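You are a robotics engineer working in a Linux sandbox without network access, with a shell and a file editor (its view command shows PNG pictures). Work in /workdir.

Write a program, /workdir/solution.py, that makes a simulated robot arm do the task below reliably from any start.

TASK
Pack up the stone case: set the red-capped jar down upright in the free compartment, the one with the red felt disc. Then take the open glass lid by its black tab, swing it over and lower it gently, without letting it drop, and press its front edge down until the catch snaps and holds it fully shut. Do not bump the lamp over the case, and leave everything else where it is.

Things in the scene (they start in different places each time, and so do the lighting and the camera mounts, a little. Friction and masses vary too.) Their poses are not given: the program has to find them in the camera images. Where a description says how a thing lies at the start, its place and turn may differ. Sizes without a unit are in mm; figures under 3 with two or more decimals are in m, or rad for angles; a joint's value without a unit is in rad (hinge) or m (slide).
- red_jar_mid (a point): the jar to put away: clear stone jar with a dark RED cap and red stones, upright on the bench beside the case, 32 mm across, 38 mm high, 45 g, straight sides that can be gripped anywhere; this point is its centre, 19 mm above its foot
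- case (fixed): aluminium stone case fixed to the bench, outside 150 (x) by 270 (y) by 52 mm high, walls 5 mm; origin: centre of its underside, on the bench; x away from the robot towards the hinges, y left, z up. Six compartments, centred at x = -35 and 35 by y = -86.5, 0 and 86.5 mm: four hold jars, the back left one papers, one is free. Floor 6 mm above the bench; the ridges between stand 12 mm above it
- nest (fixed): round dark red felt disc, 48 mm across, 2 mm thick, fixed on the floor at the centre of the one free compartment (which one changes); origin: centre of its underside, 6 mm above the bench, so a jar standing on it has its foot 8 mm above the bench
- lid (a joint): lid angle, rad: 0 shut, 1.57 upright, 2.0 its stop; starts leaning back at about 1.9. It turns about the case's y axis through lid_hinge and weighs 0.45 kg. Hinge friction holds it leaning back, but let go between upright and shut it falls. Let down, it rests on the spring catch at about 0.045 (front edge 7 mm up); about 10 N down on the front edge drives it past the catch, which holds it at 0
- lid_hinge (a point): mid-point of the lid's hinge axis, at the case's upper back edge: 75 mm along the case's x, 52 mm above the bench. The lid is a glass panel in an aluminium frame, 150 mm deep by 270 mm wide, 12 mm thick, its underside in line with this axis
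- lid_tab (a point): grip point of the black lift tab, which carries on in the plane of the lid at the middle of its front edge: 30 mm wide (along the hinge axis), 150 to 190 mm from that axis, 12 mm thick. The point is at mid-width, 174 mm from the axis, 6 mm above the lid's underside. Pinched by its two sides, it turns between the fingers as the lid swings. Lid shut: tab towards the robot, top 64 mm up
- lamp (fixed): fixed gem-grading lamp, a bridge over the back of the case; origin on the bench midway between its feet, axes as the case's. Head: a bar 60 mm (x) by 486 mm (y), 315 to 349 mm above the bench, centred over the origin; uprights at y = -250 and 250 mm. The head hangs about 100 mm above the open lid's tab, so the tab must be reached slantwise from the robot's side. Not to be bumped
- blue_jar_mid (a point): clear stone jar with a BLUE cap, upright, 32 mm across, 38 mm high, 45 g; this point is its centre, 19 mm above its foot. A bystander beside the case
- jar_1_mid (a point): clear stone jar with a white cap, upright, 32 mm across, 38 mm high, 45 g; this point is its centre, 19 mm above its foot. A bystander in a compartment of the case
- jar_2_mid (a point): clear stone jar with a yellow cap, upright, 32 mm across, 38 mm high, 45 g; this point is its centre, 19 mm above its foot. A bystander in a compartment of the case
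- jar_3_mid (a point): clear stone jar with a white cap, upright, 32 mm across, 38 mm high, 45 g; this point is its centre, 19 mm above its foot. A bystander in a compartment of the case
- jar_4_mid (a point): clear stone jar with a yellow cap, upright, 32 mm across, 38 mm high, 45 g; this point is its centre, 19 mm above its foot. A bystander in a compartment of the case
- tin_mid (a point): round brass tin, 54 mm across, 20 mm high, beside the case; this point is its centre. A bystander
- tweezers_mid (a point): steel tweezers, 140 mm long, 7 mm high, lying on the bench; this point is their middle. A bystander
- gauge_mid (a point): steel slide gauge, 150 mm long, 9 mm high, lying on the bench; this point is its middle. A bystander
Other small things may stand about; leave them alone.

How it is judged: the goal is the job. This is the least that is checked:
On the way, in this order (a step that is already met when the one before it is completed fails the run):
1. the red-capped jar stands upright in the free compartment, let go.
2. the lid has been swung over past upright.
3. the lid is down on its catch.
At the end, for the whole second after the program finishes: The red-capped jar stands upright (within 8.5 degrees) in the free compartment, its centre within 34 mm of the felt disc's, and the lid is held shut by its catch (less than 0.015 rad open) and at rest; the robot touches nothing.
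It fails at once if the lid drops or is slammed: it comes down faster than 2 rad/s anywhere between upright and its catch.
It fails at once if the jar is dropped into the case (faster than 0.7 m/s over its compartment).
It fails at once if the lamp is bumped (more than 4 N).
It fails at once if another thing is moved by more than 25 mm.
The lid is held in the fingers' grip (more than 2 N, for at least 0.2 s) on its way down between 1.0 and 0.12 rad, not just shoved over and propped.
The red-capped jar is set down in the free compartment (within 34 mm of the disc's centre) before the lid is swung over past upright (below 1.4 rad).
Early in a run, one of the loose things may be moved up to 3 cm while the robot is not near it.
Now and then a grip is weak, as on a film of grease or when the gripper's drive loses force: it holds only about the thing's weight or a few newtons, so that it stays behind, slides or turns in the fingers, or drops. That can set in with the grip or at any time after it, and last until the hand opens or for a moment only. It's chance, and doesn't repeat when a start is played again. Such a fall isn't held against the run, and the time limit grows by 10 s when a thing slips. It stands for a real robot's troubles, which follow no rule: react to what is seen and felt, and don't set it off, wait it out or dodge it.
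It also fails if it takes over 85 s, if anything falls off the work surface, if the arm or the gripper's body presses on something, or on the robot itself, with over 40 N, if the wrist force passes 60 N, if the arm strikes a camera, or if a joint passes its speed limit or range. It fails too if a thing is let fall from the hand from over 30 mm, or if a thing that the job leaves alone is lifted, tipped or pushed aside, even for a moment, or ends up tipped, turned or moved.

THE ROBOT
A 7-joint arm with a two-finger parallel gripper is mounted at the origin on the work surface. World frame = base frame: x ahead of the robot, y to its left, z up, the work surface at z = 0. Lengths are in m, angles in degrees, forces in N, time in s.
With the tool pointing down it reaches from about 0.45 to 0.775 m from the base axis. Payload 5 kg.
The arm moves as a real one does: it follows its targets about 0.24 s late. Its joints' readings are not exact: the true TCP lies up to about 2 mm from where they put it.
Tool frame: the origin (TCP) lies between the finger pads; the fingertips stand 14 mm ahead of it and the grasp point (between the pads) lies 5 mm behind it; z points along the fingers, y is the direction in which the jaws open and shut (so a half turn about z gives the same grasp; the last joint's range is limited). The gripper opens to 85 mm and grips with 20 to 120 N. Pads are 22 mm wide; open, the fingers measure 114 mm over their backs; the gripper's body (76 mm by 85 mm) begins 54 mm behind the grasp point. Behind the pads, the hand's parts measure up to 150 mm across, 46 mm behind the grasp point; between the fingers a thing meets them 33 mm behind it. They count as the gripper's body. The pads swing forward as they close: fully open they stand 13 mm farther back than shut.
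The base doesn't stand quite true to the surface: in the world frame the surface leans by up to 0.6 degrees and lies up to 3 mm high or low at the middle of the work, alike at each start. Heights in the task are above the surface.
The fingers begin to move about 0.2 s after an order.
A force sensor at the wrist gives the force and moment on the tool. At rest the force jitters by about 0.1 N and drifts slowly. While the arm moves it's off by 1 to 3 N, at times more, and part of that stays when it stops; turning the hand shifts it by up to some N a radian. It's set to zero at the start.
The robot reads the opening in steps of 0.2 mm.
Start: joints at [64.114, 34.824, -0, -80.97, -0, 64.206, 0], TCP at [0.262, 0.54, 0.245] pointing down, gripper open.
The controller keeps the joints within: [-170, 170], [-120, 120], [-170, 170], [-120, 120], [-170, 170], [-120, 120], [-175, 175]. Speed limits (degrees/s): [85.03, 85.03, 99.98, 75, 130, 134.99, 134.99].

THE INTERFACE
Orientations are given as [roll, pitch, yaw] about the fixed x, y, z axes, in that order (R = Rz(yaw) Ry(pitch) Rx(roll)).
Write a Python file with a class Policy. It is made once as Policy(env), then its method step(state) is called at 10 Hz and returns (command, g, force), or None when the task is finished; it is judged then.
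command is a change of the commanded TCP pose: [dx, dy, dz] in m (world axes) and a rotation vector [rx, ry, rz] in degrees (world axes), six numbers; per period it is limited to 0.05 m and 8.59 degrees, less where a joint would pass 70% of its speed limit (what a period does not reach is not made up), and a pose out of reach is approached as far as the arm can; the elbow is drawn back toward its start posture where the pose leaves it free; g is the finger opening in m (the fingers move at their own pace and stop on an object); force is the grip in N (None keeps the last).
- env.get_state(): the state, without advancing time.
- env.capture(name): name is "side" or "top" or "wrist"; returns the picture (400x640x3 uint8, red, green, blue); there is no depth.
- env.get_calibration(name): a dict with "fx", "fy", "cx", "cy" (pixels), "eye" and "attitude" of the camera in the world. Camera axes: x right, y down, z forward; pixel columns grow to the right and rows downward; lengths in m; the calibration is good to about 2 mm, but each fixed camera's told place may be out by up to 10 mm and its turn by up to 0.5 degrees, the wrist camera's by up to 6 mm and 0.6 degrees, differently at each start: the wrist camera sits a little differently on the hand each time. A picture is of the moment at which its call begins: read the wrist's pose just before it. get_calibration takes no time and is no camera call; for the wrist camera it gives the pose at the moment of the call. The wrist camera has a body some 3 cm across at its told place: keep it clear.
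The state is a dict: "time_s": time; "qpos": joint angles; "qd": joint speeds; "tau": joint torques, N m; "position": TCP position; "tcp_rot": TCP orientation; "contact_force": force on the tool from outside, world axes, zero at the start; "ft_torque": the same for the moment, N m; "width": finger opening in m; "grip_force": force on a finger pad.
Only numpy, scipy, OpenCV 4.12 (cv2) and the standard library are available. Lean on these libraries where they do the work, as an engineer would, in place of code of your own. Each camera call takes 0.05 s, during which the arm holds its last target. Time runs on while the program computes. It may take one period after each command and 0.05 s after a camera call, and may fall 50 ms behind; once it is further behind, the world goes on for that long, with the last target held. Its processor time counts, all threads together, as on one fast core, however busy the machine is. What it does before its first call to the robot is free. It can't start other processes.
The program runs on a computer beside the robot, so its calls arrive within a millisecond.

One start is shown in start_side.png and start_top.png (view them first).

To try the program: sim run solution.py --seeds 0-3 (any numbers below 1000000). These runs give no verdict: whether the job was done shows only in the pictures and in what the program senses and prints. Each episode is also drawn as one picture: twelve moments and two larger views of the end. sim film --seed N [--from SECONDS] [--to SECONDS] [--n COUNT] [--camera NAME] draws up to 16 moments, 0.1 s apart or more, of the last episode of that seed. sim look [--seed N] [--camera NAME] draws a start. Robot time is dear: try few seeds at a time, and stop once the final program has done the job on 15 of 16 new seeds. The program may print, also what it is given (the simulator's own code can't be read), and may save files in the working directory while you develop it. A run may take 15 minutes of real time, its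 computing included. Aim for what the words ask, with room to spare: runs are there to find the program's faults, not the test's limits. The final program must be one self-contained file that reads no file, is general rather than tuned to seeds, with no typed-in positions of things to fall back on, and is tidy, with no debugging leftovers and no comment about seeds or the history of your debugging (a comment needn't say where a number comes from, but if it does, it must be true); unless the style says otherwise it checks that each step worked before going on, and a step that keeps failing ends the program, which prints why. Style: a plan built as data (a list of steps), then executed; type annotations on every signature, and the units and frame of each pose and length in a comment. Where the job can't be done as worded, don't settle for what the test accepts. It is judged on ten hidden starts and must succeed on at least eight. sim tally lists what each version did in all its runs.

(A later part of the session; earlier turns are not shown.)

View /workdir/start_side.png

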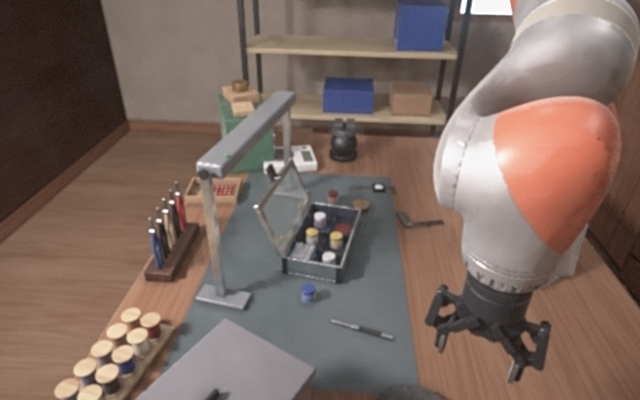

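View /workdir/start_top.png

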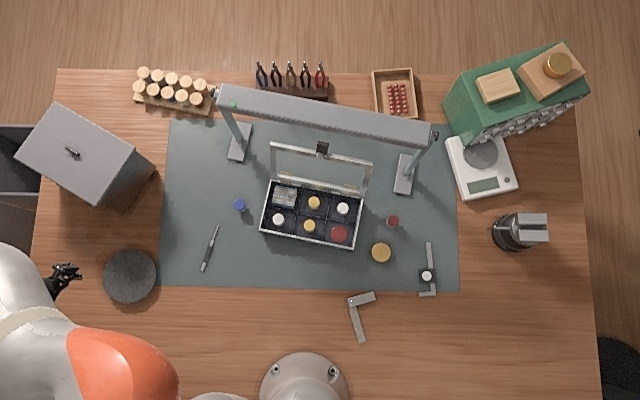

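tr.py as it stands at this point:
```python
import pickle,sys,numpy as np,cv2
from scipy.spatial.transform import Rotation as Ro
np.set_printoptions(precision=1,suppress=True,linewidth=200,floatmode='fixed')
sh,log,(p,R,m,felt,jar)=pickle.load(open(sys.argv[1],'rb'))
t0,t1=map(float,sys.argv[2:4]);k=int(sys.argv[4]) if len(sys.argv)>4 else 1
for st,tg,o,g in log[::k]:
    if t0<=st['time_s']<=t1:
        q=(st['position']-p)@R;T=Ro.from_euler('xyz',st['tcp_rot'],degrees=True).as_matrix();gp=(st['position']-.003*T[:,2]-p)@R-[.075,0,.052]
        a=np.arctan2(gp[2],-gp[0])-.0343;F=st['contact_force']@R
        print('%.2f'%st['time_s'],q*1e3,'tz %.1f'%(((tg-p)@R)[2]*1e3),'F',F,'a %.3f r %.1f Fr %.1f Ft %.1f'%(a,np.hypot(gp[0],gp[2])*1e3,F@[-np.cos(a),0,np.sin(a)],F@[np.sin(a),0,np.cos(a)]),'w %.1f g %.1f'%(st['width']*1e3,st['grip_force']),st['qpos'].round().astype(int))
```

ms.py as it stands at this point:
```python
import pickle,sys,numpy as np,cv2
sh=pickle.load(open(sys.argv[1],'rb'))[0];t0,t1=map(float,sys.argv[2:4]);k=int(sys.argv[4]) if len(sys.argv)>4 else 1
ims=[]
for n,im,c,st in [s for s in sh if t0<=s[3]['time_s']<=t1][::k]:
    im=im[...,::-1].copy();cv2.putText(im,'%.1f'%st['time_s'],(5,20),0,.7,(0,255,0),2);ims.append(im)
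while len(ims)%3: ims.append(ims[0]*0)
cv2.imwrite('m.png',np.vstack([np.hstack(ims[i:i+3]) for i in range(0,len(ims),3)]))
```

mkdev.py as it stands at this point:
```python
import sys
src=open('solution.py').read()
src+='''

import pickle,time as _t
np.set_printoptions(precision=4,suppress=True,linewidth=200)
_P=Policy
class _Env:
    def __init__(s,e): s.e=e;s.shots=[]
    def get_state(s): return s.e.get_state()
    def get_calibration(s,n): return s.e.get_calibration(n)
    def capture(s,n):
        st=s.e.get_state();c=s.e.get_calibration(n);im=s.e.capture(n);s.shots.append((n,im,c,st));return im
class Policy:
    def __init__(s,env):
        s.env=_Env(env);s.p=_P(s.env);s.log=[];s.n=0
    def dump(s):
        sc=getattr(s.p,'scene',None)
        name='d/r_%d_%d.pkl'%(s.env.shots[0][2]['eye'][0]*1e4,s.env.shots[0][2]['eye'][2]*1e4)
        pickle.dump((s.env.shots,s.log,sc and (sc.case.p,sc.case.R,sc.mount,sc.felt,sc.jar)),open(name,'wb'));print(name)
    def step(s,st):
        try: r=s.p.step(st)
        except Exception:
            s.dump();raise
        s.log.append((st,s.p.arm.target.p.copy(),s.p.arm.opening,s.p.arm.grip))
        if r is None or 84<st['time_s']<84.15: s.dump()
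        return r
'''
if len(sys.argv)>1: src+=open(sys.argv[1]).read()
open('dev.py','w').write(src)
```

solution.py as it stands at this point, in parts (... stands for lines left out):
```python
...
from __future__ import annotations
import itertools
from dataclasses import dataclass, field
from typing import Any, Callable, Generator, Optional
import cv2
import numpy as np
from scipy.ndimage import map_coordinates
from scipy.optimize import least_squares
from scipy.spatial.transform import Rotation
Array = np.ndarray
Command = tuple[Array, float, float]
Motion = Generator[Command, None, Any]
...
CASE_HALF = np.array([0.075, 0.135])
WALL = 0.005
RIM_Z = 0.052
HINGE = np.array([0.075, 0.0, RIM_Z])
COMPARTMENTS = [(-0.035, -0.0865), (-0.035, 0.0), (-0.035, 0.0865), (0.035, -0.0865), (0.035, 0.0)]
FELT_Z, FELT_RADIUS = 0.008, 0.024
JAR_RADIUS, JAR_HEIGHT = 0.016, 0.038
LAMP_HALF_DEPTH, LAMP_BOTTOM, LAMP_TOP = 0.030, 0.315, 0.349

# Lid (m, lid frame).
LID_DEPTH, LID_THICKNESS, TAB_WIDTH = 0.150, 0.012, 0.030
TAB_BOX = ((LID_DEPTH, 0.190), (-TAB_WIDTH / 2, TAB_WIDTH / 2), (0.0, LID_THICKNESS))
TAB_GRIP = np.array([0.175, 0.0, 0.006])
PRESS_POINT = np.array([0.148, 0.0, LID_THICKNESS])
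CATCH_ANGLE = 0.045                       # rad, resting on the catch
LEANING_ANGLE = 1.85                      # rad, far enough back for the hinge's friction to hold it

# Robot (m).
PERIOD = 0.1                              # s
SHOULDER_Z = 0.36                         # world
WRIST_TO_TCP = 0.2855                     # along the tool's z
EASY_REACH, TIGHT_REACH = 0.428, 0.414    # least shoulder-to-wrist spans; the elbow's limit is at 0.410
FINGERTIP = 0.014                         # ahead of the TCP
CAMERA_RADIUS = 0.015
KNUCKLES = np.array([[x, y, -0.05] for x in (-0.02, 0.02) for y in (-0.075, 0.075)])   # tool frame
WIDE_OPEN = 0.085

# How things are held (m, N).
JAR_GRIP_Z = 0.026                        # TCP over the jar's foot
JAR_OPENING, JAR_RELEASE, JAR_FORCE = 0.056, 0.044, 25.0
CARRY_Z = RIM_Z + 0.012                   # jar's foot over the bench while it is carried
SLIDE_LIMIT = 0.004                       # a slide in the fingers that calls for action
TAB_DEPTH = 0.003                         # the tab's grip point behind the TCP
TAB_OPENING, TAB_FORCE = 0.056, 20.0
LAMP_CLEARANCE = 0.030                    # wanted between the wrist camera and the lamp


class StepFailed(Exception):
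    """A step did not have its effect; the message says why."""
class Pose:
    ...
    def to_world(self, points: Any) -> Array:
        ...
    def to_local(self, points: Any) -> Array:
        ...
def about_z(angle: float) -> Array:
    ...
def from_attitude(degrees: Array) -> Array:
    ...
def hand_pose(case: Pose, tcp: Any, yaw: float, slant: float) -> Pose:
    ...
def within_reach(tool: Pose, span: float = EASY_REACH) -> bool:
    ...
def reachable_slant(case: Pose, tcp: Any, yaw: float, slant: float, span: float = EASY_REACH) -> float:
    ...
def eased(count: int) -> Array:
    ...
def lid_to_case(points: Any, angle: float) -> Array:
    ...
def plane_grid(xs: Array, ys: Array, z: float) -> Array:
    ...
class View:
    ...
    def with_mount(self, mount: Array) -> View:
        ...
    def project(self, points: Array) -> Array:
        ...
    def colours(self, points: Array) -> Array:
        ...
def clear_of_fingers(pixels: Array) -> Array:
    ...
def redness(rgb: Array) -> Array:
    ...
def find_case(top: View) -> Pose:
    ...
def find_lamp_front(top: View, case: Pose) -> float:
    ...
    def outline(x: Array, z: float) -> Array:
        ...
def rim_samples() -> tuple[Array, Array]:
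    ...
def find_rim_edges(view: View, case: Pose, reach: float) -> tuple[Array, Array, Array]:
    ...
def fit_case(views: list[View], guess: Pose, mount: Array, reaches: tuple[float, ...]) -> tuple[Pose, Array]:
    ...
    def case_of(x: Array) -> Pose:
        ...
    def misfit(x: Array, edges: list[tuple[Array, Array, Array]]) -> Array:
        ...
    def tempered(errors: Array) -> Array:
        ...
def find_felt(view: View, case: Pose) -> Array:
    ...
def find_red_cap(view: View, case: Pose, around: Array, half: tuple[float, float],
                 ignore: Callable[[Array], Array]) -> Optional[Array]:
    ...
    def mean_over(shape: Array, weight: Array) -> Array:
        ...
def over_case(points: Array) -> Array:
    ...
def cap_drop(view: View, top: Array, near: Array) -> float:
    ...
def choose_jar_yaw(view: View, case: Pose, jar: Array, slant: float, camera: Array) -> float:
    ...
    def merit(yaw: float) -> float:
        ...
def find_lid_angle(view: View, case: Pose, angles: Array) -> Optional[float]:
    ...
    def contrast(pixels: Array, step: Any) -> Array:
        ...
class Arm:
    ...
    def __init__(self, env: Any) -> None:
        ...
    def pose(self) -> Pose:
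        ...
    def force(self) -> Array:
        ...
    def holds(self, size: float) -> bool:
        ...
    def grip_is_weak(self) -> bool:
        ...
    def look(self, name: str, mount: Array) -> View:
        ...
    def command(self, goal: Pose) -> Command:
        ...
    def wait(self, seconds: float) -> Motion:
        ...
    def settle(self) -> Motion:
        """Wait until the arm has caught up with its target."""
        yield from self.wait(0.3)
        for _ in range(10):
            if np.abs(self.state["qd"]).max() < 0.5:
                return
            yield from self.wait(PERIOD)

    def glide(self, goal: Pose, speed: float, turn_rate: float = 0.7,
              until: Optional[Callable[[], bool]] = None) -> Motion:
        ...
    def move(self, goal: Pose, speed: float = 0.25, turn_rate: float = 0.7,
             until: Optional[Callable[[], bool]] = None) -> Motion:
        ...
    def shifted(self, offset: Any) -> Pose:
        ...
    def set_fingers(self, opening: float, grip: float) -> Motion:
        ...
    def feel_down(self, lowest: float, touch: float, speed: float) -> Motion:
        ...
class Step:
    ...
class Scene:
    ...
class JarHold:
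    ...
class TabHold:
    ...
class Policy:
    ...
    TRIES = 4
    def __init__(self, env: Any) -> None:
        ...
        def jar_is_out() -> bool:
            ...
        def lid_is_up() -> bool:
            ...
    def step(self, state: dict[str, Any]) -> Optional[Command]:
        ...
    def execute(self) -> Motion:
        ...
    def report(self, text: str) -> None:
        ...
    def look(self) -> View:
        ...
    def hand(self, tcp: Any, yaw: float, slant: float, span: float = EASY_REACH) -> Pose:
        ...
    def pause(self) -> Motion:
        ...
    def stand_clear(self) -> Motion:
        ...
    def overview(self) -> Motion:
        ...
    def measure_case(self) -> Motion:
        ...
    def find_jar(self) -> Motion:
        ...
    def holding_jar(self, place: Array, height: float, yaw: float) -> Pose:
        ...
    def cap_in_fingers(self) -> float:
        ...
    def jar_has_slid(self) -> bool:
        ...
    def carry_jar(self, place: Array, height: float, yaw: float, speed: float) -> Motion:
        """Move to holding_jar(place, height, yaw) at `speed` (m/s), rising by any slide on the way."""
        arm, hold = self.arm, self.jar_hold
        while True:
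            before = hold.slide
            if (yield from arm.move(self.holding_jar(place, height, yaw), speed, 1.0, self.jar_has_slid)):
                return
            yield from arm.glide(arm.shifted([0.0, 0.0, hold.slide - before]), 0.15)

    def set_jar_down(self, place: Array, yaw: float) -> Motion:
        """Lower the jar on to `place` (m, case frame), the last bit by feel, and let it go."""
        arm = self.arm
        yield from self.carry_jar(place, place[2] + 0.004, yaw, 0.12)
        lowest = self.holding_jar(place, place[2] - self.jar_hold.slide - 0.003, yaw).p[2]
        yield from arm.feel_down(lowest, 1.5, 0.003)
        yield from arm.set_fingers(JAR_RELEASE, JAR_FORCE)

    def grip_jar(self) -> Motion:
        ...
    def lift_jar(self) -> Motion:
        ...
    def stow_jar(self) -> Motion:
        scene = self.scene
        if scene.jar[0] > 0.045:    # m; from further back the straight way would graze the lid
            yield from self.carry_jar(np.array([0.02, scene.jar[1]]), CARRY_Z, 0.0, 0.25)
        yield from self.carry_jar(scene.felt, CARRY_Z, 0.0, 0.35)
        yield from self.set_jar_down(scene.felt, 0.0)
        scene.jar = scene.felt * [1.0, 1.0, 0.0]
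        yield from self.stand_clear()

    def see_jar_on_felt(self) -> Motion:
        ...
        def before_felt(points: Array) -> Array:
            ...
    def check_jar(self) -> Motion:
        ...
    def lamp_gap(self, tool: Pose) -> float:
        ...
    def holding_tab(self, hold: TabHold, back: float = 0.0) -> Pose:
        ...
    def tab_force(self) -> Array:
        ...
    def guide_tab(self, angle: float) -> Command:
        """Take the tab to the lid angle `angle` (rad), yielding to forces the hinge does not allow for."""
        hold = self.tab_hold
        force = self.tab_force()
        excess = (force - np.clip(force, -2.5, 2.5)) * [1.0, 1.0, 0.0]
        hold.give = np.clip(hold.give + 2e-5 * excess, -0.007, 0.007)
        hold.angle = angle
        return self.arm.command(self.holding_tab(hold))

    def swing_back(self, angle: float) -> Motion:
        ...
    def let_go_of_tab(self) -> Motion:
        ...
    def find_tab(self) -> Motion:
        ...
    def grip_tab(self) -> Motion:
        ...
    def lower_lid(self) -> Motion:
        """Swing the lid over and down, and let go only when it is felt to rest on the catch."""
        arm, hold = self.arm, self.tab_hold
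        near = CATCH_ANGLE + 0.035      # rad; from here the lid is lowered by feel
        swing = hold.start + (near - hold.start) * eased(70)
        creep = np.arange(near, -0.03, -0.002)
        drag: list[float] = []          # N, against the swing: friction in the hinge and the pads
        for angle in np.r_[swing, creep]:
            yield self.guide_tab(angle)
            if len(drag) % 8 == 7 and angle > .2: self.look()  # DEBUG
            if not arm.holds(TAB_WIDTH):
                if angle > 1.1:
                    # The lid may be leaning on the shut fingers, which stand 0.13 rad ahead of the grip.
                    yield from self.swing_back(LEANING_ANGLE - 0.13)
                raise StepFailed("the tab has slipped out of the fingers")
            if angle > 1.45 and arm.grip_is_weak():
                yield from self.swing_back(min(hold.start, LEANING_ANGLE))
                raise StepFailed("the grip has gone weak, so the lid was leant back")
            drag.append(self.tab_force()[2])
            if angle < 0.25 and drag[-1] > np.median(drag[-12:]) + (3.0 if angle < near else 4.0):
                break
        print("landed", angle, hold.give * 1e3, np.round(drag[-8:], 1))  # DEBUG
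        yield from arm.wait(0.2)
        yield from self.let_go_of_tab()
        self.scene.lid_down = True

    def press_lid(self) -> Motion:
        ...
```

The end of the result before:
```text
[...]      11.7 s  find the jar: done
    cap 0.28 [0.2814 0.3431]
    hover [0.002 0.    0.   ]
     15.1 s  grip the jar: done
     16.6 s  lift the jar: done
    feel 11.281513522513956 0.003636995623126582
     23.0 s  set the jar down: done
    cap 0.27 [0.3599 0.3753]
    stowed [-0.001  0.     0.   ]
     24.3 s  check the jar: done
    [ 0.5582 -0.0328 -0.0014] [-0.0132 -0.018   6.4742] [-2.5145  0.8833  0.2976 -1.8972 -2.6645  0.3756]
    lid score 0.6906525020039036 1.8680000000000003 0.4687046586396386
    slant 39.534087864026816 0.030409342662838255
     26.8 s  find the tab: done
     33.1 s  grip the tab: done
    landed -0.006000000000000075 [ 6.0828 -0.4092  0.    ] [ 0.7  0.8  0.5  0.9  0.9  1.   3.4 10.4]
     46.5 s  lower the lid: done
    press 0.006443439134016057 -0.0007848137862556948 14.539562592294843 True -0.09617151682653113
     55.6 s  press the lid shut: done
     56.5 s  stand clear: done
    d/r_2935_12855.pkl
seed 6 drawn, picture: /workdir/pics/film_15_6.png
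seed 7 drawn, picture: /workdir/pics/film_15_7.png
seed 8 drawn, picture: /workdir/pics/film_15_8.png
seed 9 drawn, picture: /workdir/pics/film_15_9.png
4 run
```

```bash
cd /workdir; python3 tr.py d/r_2744_12638.pkl 16.4 21.5 2;python3 tr.py d/r_3125_12782.pkl 28 43 3; python3 ms.py d/r_3125_12782.pkl 29 42
```

View /workdir/m.png

```text
16.53 [ -55.8 -221.0   90.6] tz 90.6 F [-0.1 -0.3 -0.5] a 0.271 r 137.9 Fr -0.1 Ft -0.5 w 31.2 g 25.5 [ -38   35   17 -116    8   20  -57]
16.83 [ -53.7 -218.0   90.6] tz 90.6 F [-0.7 -1.2 -0.3] a 0.276 r 135.9 Fr 0.6 Ft -0.5 w 31.2 g 25.5 [ -37   35   16 -116    8   20  -56]
17.13 [ -37.4 -194.2   90.2] tz 90.6 F [-0.4 -0.1  0.5] a 0.314 r 120.4 Fr 0.6 Ft 0.4 w 31.2 g 25.5 [ -29   35   12 -115   10   18  -47]
17.43 [ -14.5 -160.8   89.6] tz 90.6 F [-0.8 -1.9  0.1] a 0.387 r 98.9 Fr 0.8 Ft -0.2 w 31.2 g 25.5 [ -18   35    5 -113   11   18  -35]
17.73 [   8.3 -127.5   89.3] tz 90.6 F [ 1.0 -0.0 -0.5] a 0.502 r 78.6 Fr -1.2 Ft 0.0 w 31.2 g 25.5 [  -7   37   -2 -110   13   18  -23]
17.98 [  18.2 -112.4   89.6] tz 90.6 F [ 0.6 -0.8  0.3] a 0.578 r 70.4 Fr -0.3 Ft 0.5 w 31.2 g 25.5 [  -2   37   -5 -109   13   19  -17]
18.18 [  20.0 -109.7   89.7] tz 90.6 F [-0.1 -0.6 -0.6] a 0.595 r 69.0 Fr -0.3 Ft -0.6 w 31.2 g 25.5 [  -1   38   -5 -108   13   19  -16]
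18.38 [  20.4 -109.2   89.8] tz 90.6 F [-0.3 -0.6 -0.3] a 0.598 r 68.8 Fr 0.0 Ft -0.4 w 31.2 g 25.5 [  -1   38   -5 -108   12   19  -15]
18.58 [  20.4 -109.1   89.8] tz 90.6 F [-0.4 -0.8 -0.2] a 0.599 r 68.7 Fr 0.2 Ft -0.4 w 31.2 g 25.5 [  -2   38   -4 -108   12   19  -15]
18.78 [  20.5 -109.0   89.8] tz 90.6 F [-0.4 -0.8 -0.3] a 0.599 r 68.7 Fr 0.1 Ft -0.5 w 31.2 g 25.5 [  -2   38   -4 -108   11   19  -14]
18.98 [  20.4 -109.0   89.8] tz 90.6 F [-0.2 -0.9 -0.3] a 0.599 r 68.7 Fr 0.0 Ft -0.4 w 31.2 g 25.5 [  -2   38   -4 -108   11   19  -14]
19.18 [  20.6 -108.9   89.8] tz 90.6 F [-0.4 -2.2 -0.7] a 0.600 r 68.6 Fr -0.1 Ft -0.8 w 31.2 g 25.5 [  -2   38   -4 -108   10   19  -13]
19.48 [ 30.2 -94.4  90.2] tz 90.6 F [-0.6 -0.5 -1.3] a 0.698 r 61.4 Fr -0.4 Ft -1.3 w 31.2 g 25.5 [   2   38   -6 -107   10   19   -8]
19.68 [ 34.1 -88.2  90.5] tz 90.6 F [-0.2 -0.2 -0.6] a 0.746 r 58.8 Fr -0.3 Ft -0.6 w 31.2 g 25.5 [   3   39   -7 -106   10   20   -5]
19.88 [ 35.0 -86.8  90.5] tz 90.6 F [-0.1 -0.4 -0.5] a 0.759 r 58.2 Fr -0.3 Ft -0.4 w 31.2 g 25.5 [   4   39   -7 -106   10   20   -4]
20.08 [ 35.2 -86.6  90.6] tz 90.6 F [-0.3 -0.6 -0.3] a 0.761 r 58.0 Fr 0.0 Ft -0.4 w 31.2 g 25.5 [   4   39   -7 -106    9   20   -4]
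20.28 [ 35.2 -86.5  90.6] tz 90.6 F [-0.1 -0.7 -0.4] a 0.762 r 58.0 Fr -0.2 Ft -0.4 w 31.2 g 25.5 [   3   39   -7 -106    9   20   -3]
20.48 [ 35.2 -86.5  90.6] tz 90.6 F [-0.4 -0.7 -0.4] a 0.762 r 58.0 Fr 0.0 Ft -0.6 w 31.2 g 25.5 [   3   39   -6 -106    8   20   -3]
20.68 [ 35.2 -86.5  90.6] tz 87.7 F [-0.3 -0.7 -0.3] a 0.762 r 58.0 Fr 0.1 Ft -0.4 w 31.2 g 25.5 [   3   39   -6 -106    8   20   -2]
20.98 [ 35.3 -86.5  89.0] tz 70.1 F [-0.2 -0.6  0.3] a 0.743 r 56.9 Fr 0.3 Ft 0.0 w 31.2 g 25.5 [   3   39   -6 -106    7   20   -2]
21.28 [ 35.3 -86.5  76.6] tz 48.9 F [ 0.3 -0.4 -0.5] a 0.562 r 49.0 Fr -0.5 Ft -0.3 w 31.2 g 25.5 [   2   40   -5 -106    7   18   -2]
28.25 [135.2  -0.0 214.9] tz 214.8 F [-0.9  1.3 -0.8] a 1.876 r 175.1 Fr -1.0 Ft -0.6 w 55.9 g 0.0 [  16   25  -18 -117  -12   -1   24]
28.55 [135.3  -0.0 214.8] tz 214.8 F [-0.8  1.3 -0.6] a 1.876 r 175.1 Fr -0.8 Ft -0.6 w 39.2 g 0.0 [  16   25  -18 -117  -12   -1   24]
28.85 [135.3  -0.0 214.8] tz 214.8 F [-0.7  1.4 -0.7] a 1.876 r 175.1 Fr -0.9 Ft -0.5 w 34.8 g 0.0 [  16   25  -18 -117  -12   -1   24]
29.15 [135.3  -0.5 214.9] tz 214.8 F [-0.4 -5.4  1.2] a 1.876 r 175.1 Fr 1.0 Ft -0.7 w 30.5 g 3.4 [  16   25  -18 -117  -12   -1   24]
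29.45 [135.3  -0.7 214.9] tz 214.8 F [-0.2 -6.5  1.6] a 1.876 r 175.2 Fr 1.5 Ft -0.7 w 29.5 g 20.8 [  16   25  -18 -117  -12   -1   24]
29.75 [135.3  -0.8 214.9] tz 214.8 F [-0.3 -3.6  1.0] a 1.876 r 175.2 Fr 0.8 Ft -0.6 w 29.5 g 20.7 [  16   25  -18 -117  -12   -1   24]
30.05 [135.3  -0.9 214.9] tz 215.4 F [ 1.2 -1.7 -0.5] a 1.876 r 175.2 Fr -0.1 Ft 1.3 w 29.5 g 20.5 [  16   25  -18 -117  -12   -1   24]
30.35 [133.8  -0.8 215.4] tz 216.9 F [ 2.1 -0.2 -2.5] a 1.867 r 175.2 Fr -1.8 Ft 2.8 w 29.5 g 20.3 [  16   25  -18 -117  -12   -1   24]
30.65 [129.6  -0.8 216.8] tz 219.0 F [ 3.4 -0.3 -2.3] a 1.842 r 175.2 Fr -1.3 Ft 3.8 w 29.5 g 20.4 [  15   25  -17 -117  -13    0   24]
31.00 [122.3  -0.8 218.9] tz 221.2 F [ 2.6 -0.7 -1.9] a 1.799 r 175.3 Fr -1.2 Ft 3.0 w 29.5 g 20.6 [  14   23  -16 -117  -13    2   23]
31.30 [112.8  -0.9 221.2] tz 223.2 F [ 3.4 -1.8  0.2] a 1.744 r 175.3 Fr 0.8 Ft 3.3 w 29.5 g 20.9 [  13   22  -14 -118  -12    4   23]
31.65 [ 99.1  -0.9 223.5] tz 224.4 F [ 3.4 -1.0  0.9] a 1.664 r 175.4 Fr 1.3 Ft 3.3 w 29.5 g 21.2 [  12   20  -12 -118  -12    8   22]
31.95 [ 86.4  -0.9 224.6] tz 224.4 F [ 3.2 -1.4  3.3] a 1.592 r 175.4 Fr 3.3 Ft 3.1 w 29.5 g 21.7 [  10   19  -11 -119  -11   10   21]
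32.25 [ 70.6  -1.0 224.7] tz 222.7 F [ 3.3 -2.6  6.3] a 1.503 r 175.4 Fr 6.0 Ft 3.7 w 29.5 g 22.3 [   9   18   -9 -119  -10   14   20]
32.60 [ 51.8  -1.1 223.1] tz 219.1 F [ 1.5 -0.9  6.7] a 1.396 r 175.5 Fr 6.3 Ft 2.7 w 29.5 g 23.0 [   7   17   -7 -119   -9   18   18]
32.90 [ 34.7  -1.1 219.9] tz 213.5 F [ 0.4 -2.6 11.9] a 1.298 r 175.6 Fr 11.3 Ft 3.6 w 29.5 g 24.2 [   6   16   -5 -119   -7   23   16]
33.20 [ 15.8  -1.2 214.4] tz 205.7 F [-1.7 -0.7 13.6] a 1.187 r 175.8 Fr 13.3 Ft 3.5 w 29.5 g 25.3 [   5   16   -3 -119   -5   28   14]
33.55 [ -3.9  -1.2 206.4] tz 195.6 F [-3.7 -1.7 13.5] a 1.068 r 176.3 Fr 13.6 Ft 3.3 w 29.5 g 25.5 [   4   16   -3 -118   -3   32   12]
33.85 [-21.5  -1.2 196.7] tz 183.7 F [-5.4 -1.7 13.4] a 0.956 r 176.7 Fr 14.1 Ft 3.3 w 29.5 g 26.1 [   3   17   -2 -118   -2   36   11]
34.20 [-40.7  -1.2 183.4] tz 170.1 F [-6.1 -0.6  9.7] a 0.825 r 177.4 Fr 11.3 Ft 2.1 w 29.5 g 25.8 [   2   19   -1 -117    0   40   10]
34.50 [-54.2  -1.2 171.5] tz 155.5 F [-8.4  0.5 12.1] a 0.724 r 178.1 Fr 14.3 Ft 3.5 w 29.5 g 25.8 [   2   21   -1 -117    0   42    9]
34.80 [-67.5  -1.1 157.2] tz 140.5 F [-11.2   2.1  10.9] a 0.616 r 178.7 Fr 15.4 Ft 2.5 w 29.5 g 25.8 [   1   23   -1 -117    1   43    9]
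35.15 [-79.4  -1.0 141.2] tz 125.5 F [-9.8  2.6  5.9] a 0.505 r 179.6 Fr 11.4 Ft 0.4 w 29.5 g 25.5 [   1   25    0 -117    2   43    8]
35.45 [-87.8  -1.0 127.3] tz 111.3 F [-10.1   3.9   7.3] a 0.415 r 180.2 Fr 12.2 Ft 2.6 w 29.5 g 25.5 [   1   27    0 -117    2   43    8]
35.75 [-94.6  -0.9 113.1] tz 98.4 F [-10.8   5.3   5.7] a 0.328 r 180.9 Fr 12.1 Ft 1.9 w 29.5 g 25.4 [   1   29    0 -117    2   43    8]
36.10 [-99.8  -0.8  99.6] tz 87.4 F [-10.7   5.9   4.9] a 0.248 r 181.5 Fr 11.6 Ft 2.1 w 29.5 g 25.5 [   0   31    0 -117    2   42    8]
36.40 [-103.1   -0.8   88.8] tz 78.6 F [-9.7  5.4  4.0] a 0.186 r 181.9 Fr 10.3 Ft 2.1 w 29.5 g 25.5 [   0   33    1 -117    2   41    8]
36.70 [-105.2   -0.7   79.8] tz 72.6 F [-10.5   5.4   2.9] a 0.135 r 182.2 Fr 10.8 Ft 1.4 w 29.5 g 25.5 [   0   34    1 -117    3   41    8]
37.00 [-106.4   -0.6   73.5] tz 69.7 F [-12.1   4.7   3.6] a 0.100 r 182.4 Fr 12.4 Ft 2.4 w 29.5 g 25.6 [   0   35    1 -117    3   40    7]
37.30 [-106.9   -0.6   70.2] tz 69.2 F [-12.2   4.0   2.8] a 0.082 r 182.5 Fr 12.4 Ft 1.8 w 29.5 g 25.6 [   0   35    1 -117    3   40    7]
37.60 [-107.1   -0.6   69.2] tz 68.1 F [-12.5   3.8   3.1] a 0.076 r 182.5 Fr 12.7 Ft 2.1 w 29.5 g 25.6 [   0   36    1 -117    3   40    8]
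37.90 [-107.2   -0.6   68.2] tz 67.0 F [-12.5   3.9   2.8] a 0.070 r 182.5 Fr 12.7 Ft 1.9 w 29.5 g 25.6 [   0   36    1 -117    3   39    8]
38.20 [-107.4   -0.6   67.1] tz 65.9 F [-13.1   3.9   2.8] a 0.064 r 182.6 Fr 13.3 Ft 1.9 w 29.5 g 25.6 [   0   36    1 -117    2   39    8]
38.50 [-107.5   -0.6   66.0] tz 64.8 F [-13.0   4.1   2.9] a 0.058 r 182.6 Fr 13.1 Ft 2.1 w 29.5 g 25.6 [   0   36    1 -117    2   39    8]
38.80 [-107.6   -0.6   64.9] tz 63.7 F [-13.2   3.2   2.9] a 0.052 r 182.6 Fr 13.3 Ft 2.2 w 29.5 g 25.6 [   0   36    1 -117    2   39    8]
39.10 [-107.7   -0.6   63.8] tz 62.6 F [-13.4   4.5   3.1] a 0.046 r 182.6 Fr 13.6 Ft 2.5 w 29.5 g 25.7 [   0   36    1 -117    2   39    8]
39.40 [-107.8   -0.6   62.7] tz 61.5 F [-13.9   4.4   2.8] a 0.040 r 182.7 Fr 14.0 Ft 2.3 w 29.5 g 25.7 [   0   36    1 -117    2   39    8]
39.70 [-107.9   -0.5   61.6] tz 60.5 F [-14.2   4.3   3.0] a 0.034 r 182.7 Fr 14.3 Ft 2.5 w 29.5 g 25.7 [   0   37    1 -117    2   39    8]
40.00 [-108.0   -0.5   60.5] tz 59.4 F [-14.2   4.1   2.5] a 0.028 r 182.7 Fr 14.3 Ft 2.1 w 29.5 g 25.7 [   0   37    1 -117    2   38    8]
40.30 [-108.1   -0.5   59.4] tz 58.3 F [-14.2   4.1   2.5] a 0.022 r 182.7 Fr 14.2 Ft 2.2 w 29.5 g 25.7 [   0   37    1 -117    2   38    8]
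40.60 [-108.2   -0.5   58.3] tz 57.2 F [-14.6   3.9   2.6] a 0.016 r 182.8 Fr 14.6 Ft 2.4 w 29.5 g 25.7 [   0   37    1 -117    2   38    8]
40.90 [-108.3   -0.5   57.2] tz 56.1 F [-14.8   4.4   2.4] a 0.010 r 182.8 Fr 14.8 Ft 2.3 w 29.5 g 25.7 [   0   37    1 -117    2   38    8]
41.20 [-108.3   -0.5   56.2] tz 55.0 F [-15.2   4.3   2.4] a 0.004 r 182.8 Fr 15.2 Ft 2.3 w 29.5 g 25.7 [   0   37    1 -117    2   38    8]
41.50 [-108.4   -0.5   55.1] tz 54.3 F [-15.8   3.7  11.7] a -0.001 r 182.9 Fr 15.8 Ft 11.7 w 29.5 g 26.7 [   0   37    1 -117    2   38    8]
41.80 [-108.5   -0.5   54.5] tz 54.3 F [-16.7   4.1  12.2] a -0.005 r 182.9 Fr 16.6 Ft 12.3 w 29.5 g 26.9 [   0   38    1 -117    2   38    8]
42.10 [-107.0   -0.5   54.3] tz 54.3 F [-0.5  1.3  0.3] a -0.006 r 181.5 Fr 0.5 Ft 0.3 w 55.7 g 0.0 [   0   38    1 -117    2   38    8]
42.40 [-107.1   -0.5   55.6] tz 77.0 F [-0.7  1.7  0.2] a 0.002 r 181.5 Fr 0.7 Ft 0.2 w 55.9 g 0.0 [   0   37    1 -117    2   38    8]
42.70 [-106.9   -0.5   74.0] tz 89.3 F [0.9 1.3 1.0] a 0.102 r 183.0 Fr -0.8 Ft 1.0 w 55.9 g 0.0 [   0   35    1 -117    2   40    8]
43.00 [-106.9   -0.5   87.4] tz 89.3 F [-0.5  1.6  0.3] a 0.174 r 185.3 Fr 0.5 Ft 0.2 w 55.9 g 0.0 [   0   33    1 -117    2   42    8]
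```

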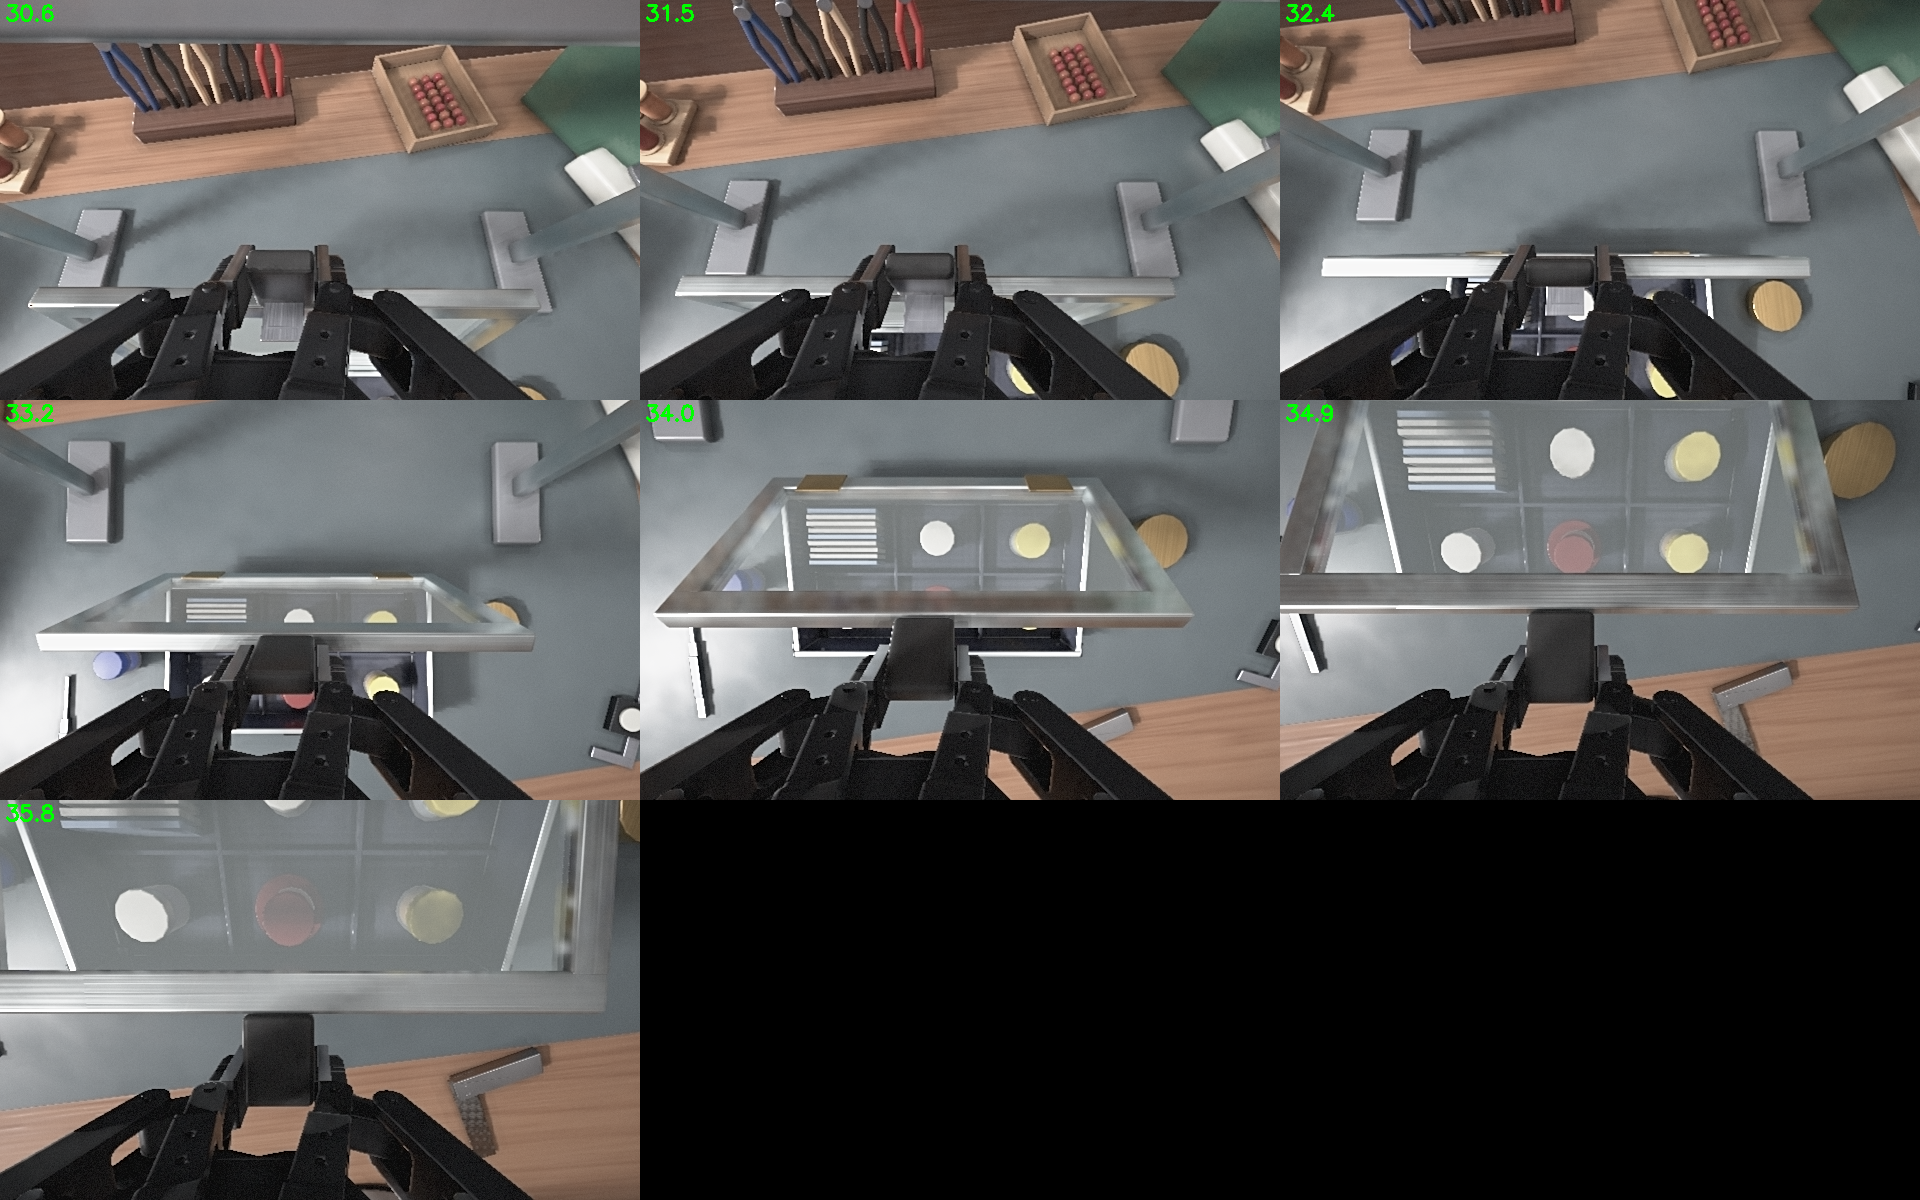

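```bash
cd /workdir; python3 - <<'E'
s=open('solution.py').read()
def sub(a,b):
    global s
    assert a in s,a
    s=s.replace(a,b)
sub("TAB_DEPTH = 0.003","TAB_DEPTH = 0.005");sub("[0.175, 0.0, 0.006]","[0.176, 0.0, 0.006]")
sub("CATCH_ANGLE + 0.035","CATCH_ANGLE + 0.025");sub("np.arange(near, -0.03, -0.002)","np.arange(near, -0.06, -0.002)")
sub("-0.007, 0.007)","-0.008, 0.008)")
sub("CARRY_Z, 0.0, 0.35)","CARRY_Z, 0.0, 0.28)");sub("speed, 1.0, self.jar_has_slid","speed, 0.7, self.jar_has_slid")
sub("place[2] + 0.004, yaw","place[2] + 0.005, yaw")
sub('''        yield from self.wait(0.3)
        for _ in range(10):
            if np.abs(self.state["qd"]).max() < 0.5:
                return
            yield from self.wait(PERIOD)
''','''        yield from self.wait(0.3)
        for _ in range(10):
            before = self.pose
            yield from self.wait(PERIOD)
            if np.linalg.norm(self.pose.p - before.p) < 0.0003 and np.abs(self.pose.R - before.R).max() < 0.001:
                return
''')
sub('''            if len(drag) % 8 == 7 and angle > .2: self.look()  # DEBUG
''','')
open('solution.py','w').write(s)
E
cat > inj1.py <<'E'

_step=Policy.step
def step(s,st):
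    p=s.p;S_=s.__dict__
    r=_step(s,st)
    if r is None: return r
    c,g,f=r
    jh=getattr(p,'jar_hold',None);th=getattr(p,'tab_hold',None)
    z=st['position'][2]
    # jar stays behind on the first lift
    if jh and g==0 and not th and 'a' not in S_ and c[2]>0.001: S_['a']=st['time_s']
    if 'a' in S_ and st['time_s']<S_['a']+.9 and g==0: g=.036
    if jh and g==0 and not th and 'a' not in S_ and st['width']<.033: g=0.0
    # tab stays behind early in the swing
    if th and th.angle<th.start-.08 and 'c' not in S_: S_['c']=st['time_s']
    if 'c' in S_ and st['time_s']<S_['c']+1.0 and g==0: g=.034
    return c,g,f
Policy.step=step
E
cat > inj2.py <<'E'

_step=Policy.step
def step(s,st):
    p=s.p;S_=s.__dict__
    jh=getattr(p,'jar_hold',None);th=getattr(p,'tab_hold',None)
    if th and th.angle<1.6 and 'd' not in S_: S_['d']=st['time_s']
    if 'd' in S_ and st['time_s']<S_['d']+1.5: st=dict(st,grip_force=3.)
    r=_step(s,st)
    if r is None: return r
    c,g,f=r
    # jar leaves the fingers on the way down into its compartment
    if jh and g==0 and not th and 'b' not in S_ and over_case(p.scene.case.to_local(st['position'])) and st['position'][2]<.075: S_['b']=st['time_s']
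    if 'b' in S_ and st['time_s']<S_['b']+.6 and g==0: g=.04
    return c,g,f
Policy.step=step
E
python3 mkdev.py inj1.py; sim run dev.py --seeds 10;python3 mkdev.py inj2.py; sim run dev.py --seeds 11
```

```text
seed 10: ran (71.09 s, 0.19 s of it while the program computed)
  peaks (forces smoothed over 0.04 s; joint_speed as a share of its limit): {'wrist_N': 26.34, 'joint_speed': 0.37}
  printed:
    cap 0.22 [0.2652 0.3489]
    lamp 70.26321 17.268736
    [0.544 0.034 0.   ] 0.14600000000000002 [-0.03   0.209  0.   ] [0.035 0.    0.008]
      0.1 s  overview: done
    [ 0.5439  0.0356 -0.002 ] [ 0.0552 -0.0322 -7.7799] [ 2.1189 -1.4828 -4.4921  0.8639  3.9488 -0.0737]
      7.0 s  measure the case: done
    cap 0.32 [0.3504 0.3721]
    jar [-0.026  0.211  0.   ] JarHold(yaw=0.0, slant=0.28, seat=0.0, slide=0.0)
      9.2 s  find the jar: done
    cap 0.34 [0.3583 0.3948]
    hover [0. 0. 0.]
     12.4 s  grip the jar: done
     12.8 s  lift the jar: the jar has slipped out of the fingers
    feel 13.230596544632892 0.026311005828131475
    cap 0.32 [0.3498 0.375 ]
    jar [-0.026  0.212  0.   ] JarHold(yaw=0.0, slant=0.28, seat=0.0, slide=0.0)
     16.5 s  find the jar: done
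    cap 0.34 [0.3587 0.3947]
    hover [0. 0. 0.]
     19.7 s  grip the jar: done
     21.3 s  lift the jar: done
    feel 6.9192250698616755 0.0024983878208091267
     29.4 s  set the jar down: done
    cap 0.19 [0.3299 0.3713]
    stowed [ 0.    -0.001  0.   ]
     30.7 s  check the jar: done
    [ 0.5439  0.0356 -0.002 ] [ 0.0567 -0.0287 -7.7604] [ 2.0698 -1.4957 -4.4319  0.8451  4.061  -0.3499]
    lid score 0.5520905875005708 1.9040000000000004 0.5142591168471863
    slant 45.83662361046587 0.03116380812682367
     33.4 s  find the tab: done
     38.2 s  grip the tab: done
     40.4 s  lower the lid: the grip has gone weak, so the lid was leant back
    [ 0.544   0.0356 -0.0019] [ 0.0615 -0.0223 -7.758 ] [ 2.0312 -1.6075 -4.9969  0.502   4.2336 -0.2934]
    lid score 0.5268113163964685 1.8480000000000003 0.39956224276963853
    slant 41.252961249419286 0.030339617282672454
     43.3 s  find the tab: done
     48.0 s  grip the tab: done
    landed 0.013999999999999957 [ 4.6642 -0.7264  0.    ] [1.4 1.3 1.1 1.2 1.5 1.3 2.5 9.3]
     59.7 s  lower the lid: done
    press 0.007337882996462389 1.876367485183217e-05 15.10719962442468 True 0.01747312665015699
     68.8 s  press the lid shut: done
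     69.8 s  stand clear: done
    d/r_3177_12900.pkl
seed 10 drawn, picture: /workdir/pics/film_16_10.png
1 run
seed 11: ran (63.68 s, 0.28 s of it while the program computed)
  peaks (forces smoothed over 0.04 s; joint_speed as a share of its limit): {'wrist_N': 40.44, 'joint_speed': 0.46}
  printed:
    cap 0.25 [0.2762 0.3841]
    lamp 61.338425 12.225366
    [0.464 0.046 0.   ] 0.15000000000000002 [-0.056 -0.221  0.   ] [-0.035  0.     0.008]
      0.1 s  overview: done
    [ 0.4735  0.0478 -0.002 ] [ 0.032  -0.0368 -5.6409] [-2.4567 -2.3311 -5.2532  2.1643 -4.8491 -0.0892]
      6.9 s  measure the case: done
    cap 0.33 [0.3671 0.3851]
    jar [-0.055 -0.22   0.   ] JarHold(yaw=0.0, slant=0.0, seat=0.0, slide=0.0)
      9.1 s  find the jar: done
    cap 0.33 [0.3662 0.3869]
    hover [0.001 0.    0.   ]
     12.3 s  grip the jar: done
     13.9 s  lift the jar: done
     17.2 s  set the jar down: the jar has slipped out of the fingers
    feel 25.430957783028674 0.01766804796061687
    cap 0.31 [0.3528 0.3705]
    stowed [-0.001  0.001  0.   ]
     21.0 s  find the jar: done
    [ 0.4736  0.0479 -0.0022] [ 0.0169 -0.0402 -5.6135] [-2.5491 -2.4018 -4.8619  2.4976 -4.6393 -0.2101]
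    lid score 0.7456954998010552 1.9560000000000004 0.43902961456298123
    slant 47.55549699585834 0.03060471186480121
     24.0 s  find the tab: done
     29.2 s  grip the tab: done
     33.0 s  lower the lid: the grip has gone weak, so the lid was leant back
    [ 0.4734  0.0479 -0.0024] [ 0.0162 -0.0501 -5.6214] [-2.579  -2.3303 -4.2471  2.8697 -4.6923 -0.2389]
    lid score 0.6575735919208865 1.8520000000000003 0.3455752655044271
    slant 40.107045659157635 0.03092232583930568
     35.9 s  find the tab: done
     40.9 s  grip the tab: done
    landed 0.003999999999999948 [ 6.4889 -0.6294  0.    ] [ 1.5  1.5  1.4  1.3  1.5  1.3  3.9 10.2]
     53.1 s  lower the lid: done
    press 0.0073760402704543815 0.0007179811744021797 14.997492236785009 True -0.22821507381441392
     61.5 s  press the lid shut: done
     62.4 s  stand clear: done
    d/r_2854_12910.pkl
seed 11 drawn, picture: /workdir/pics/film_17_11.png
1 run
```

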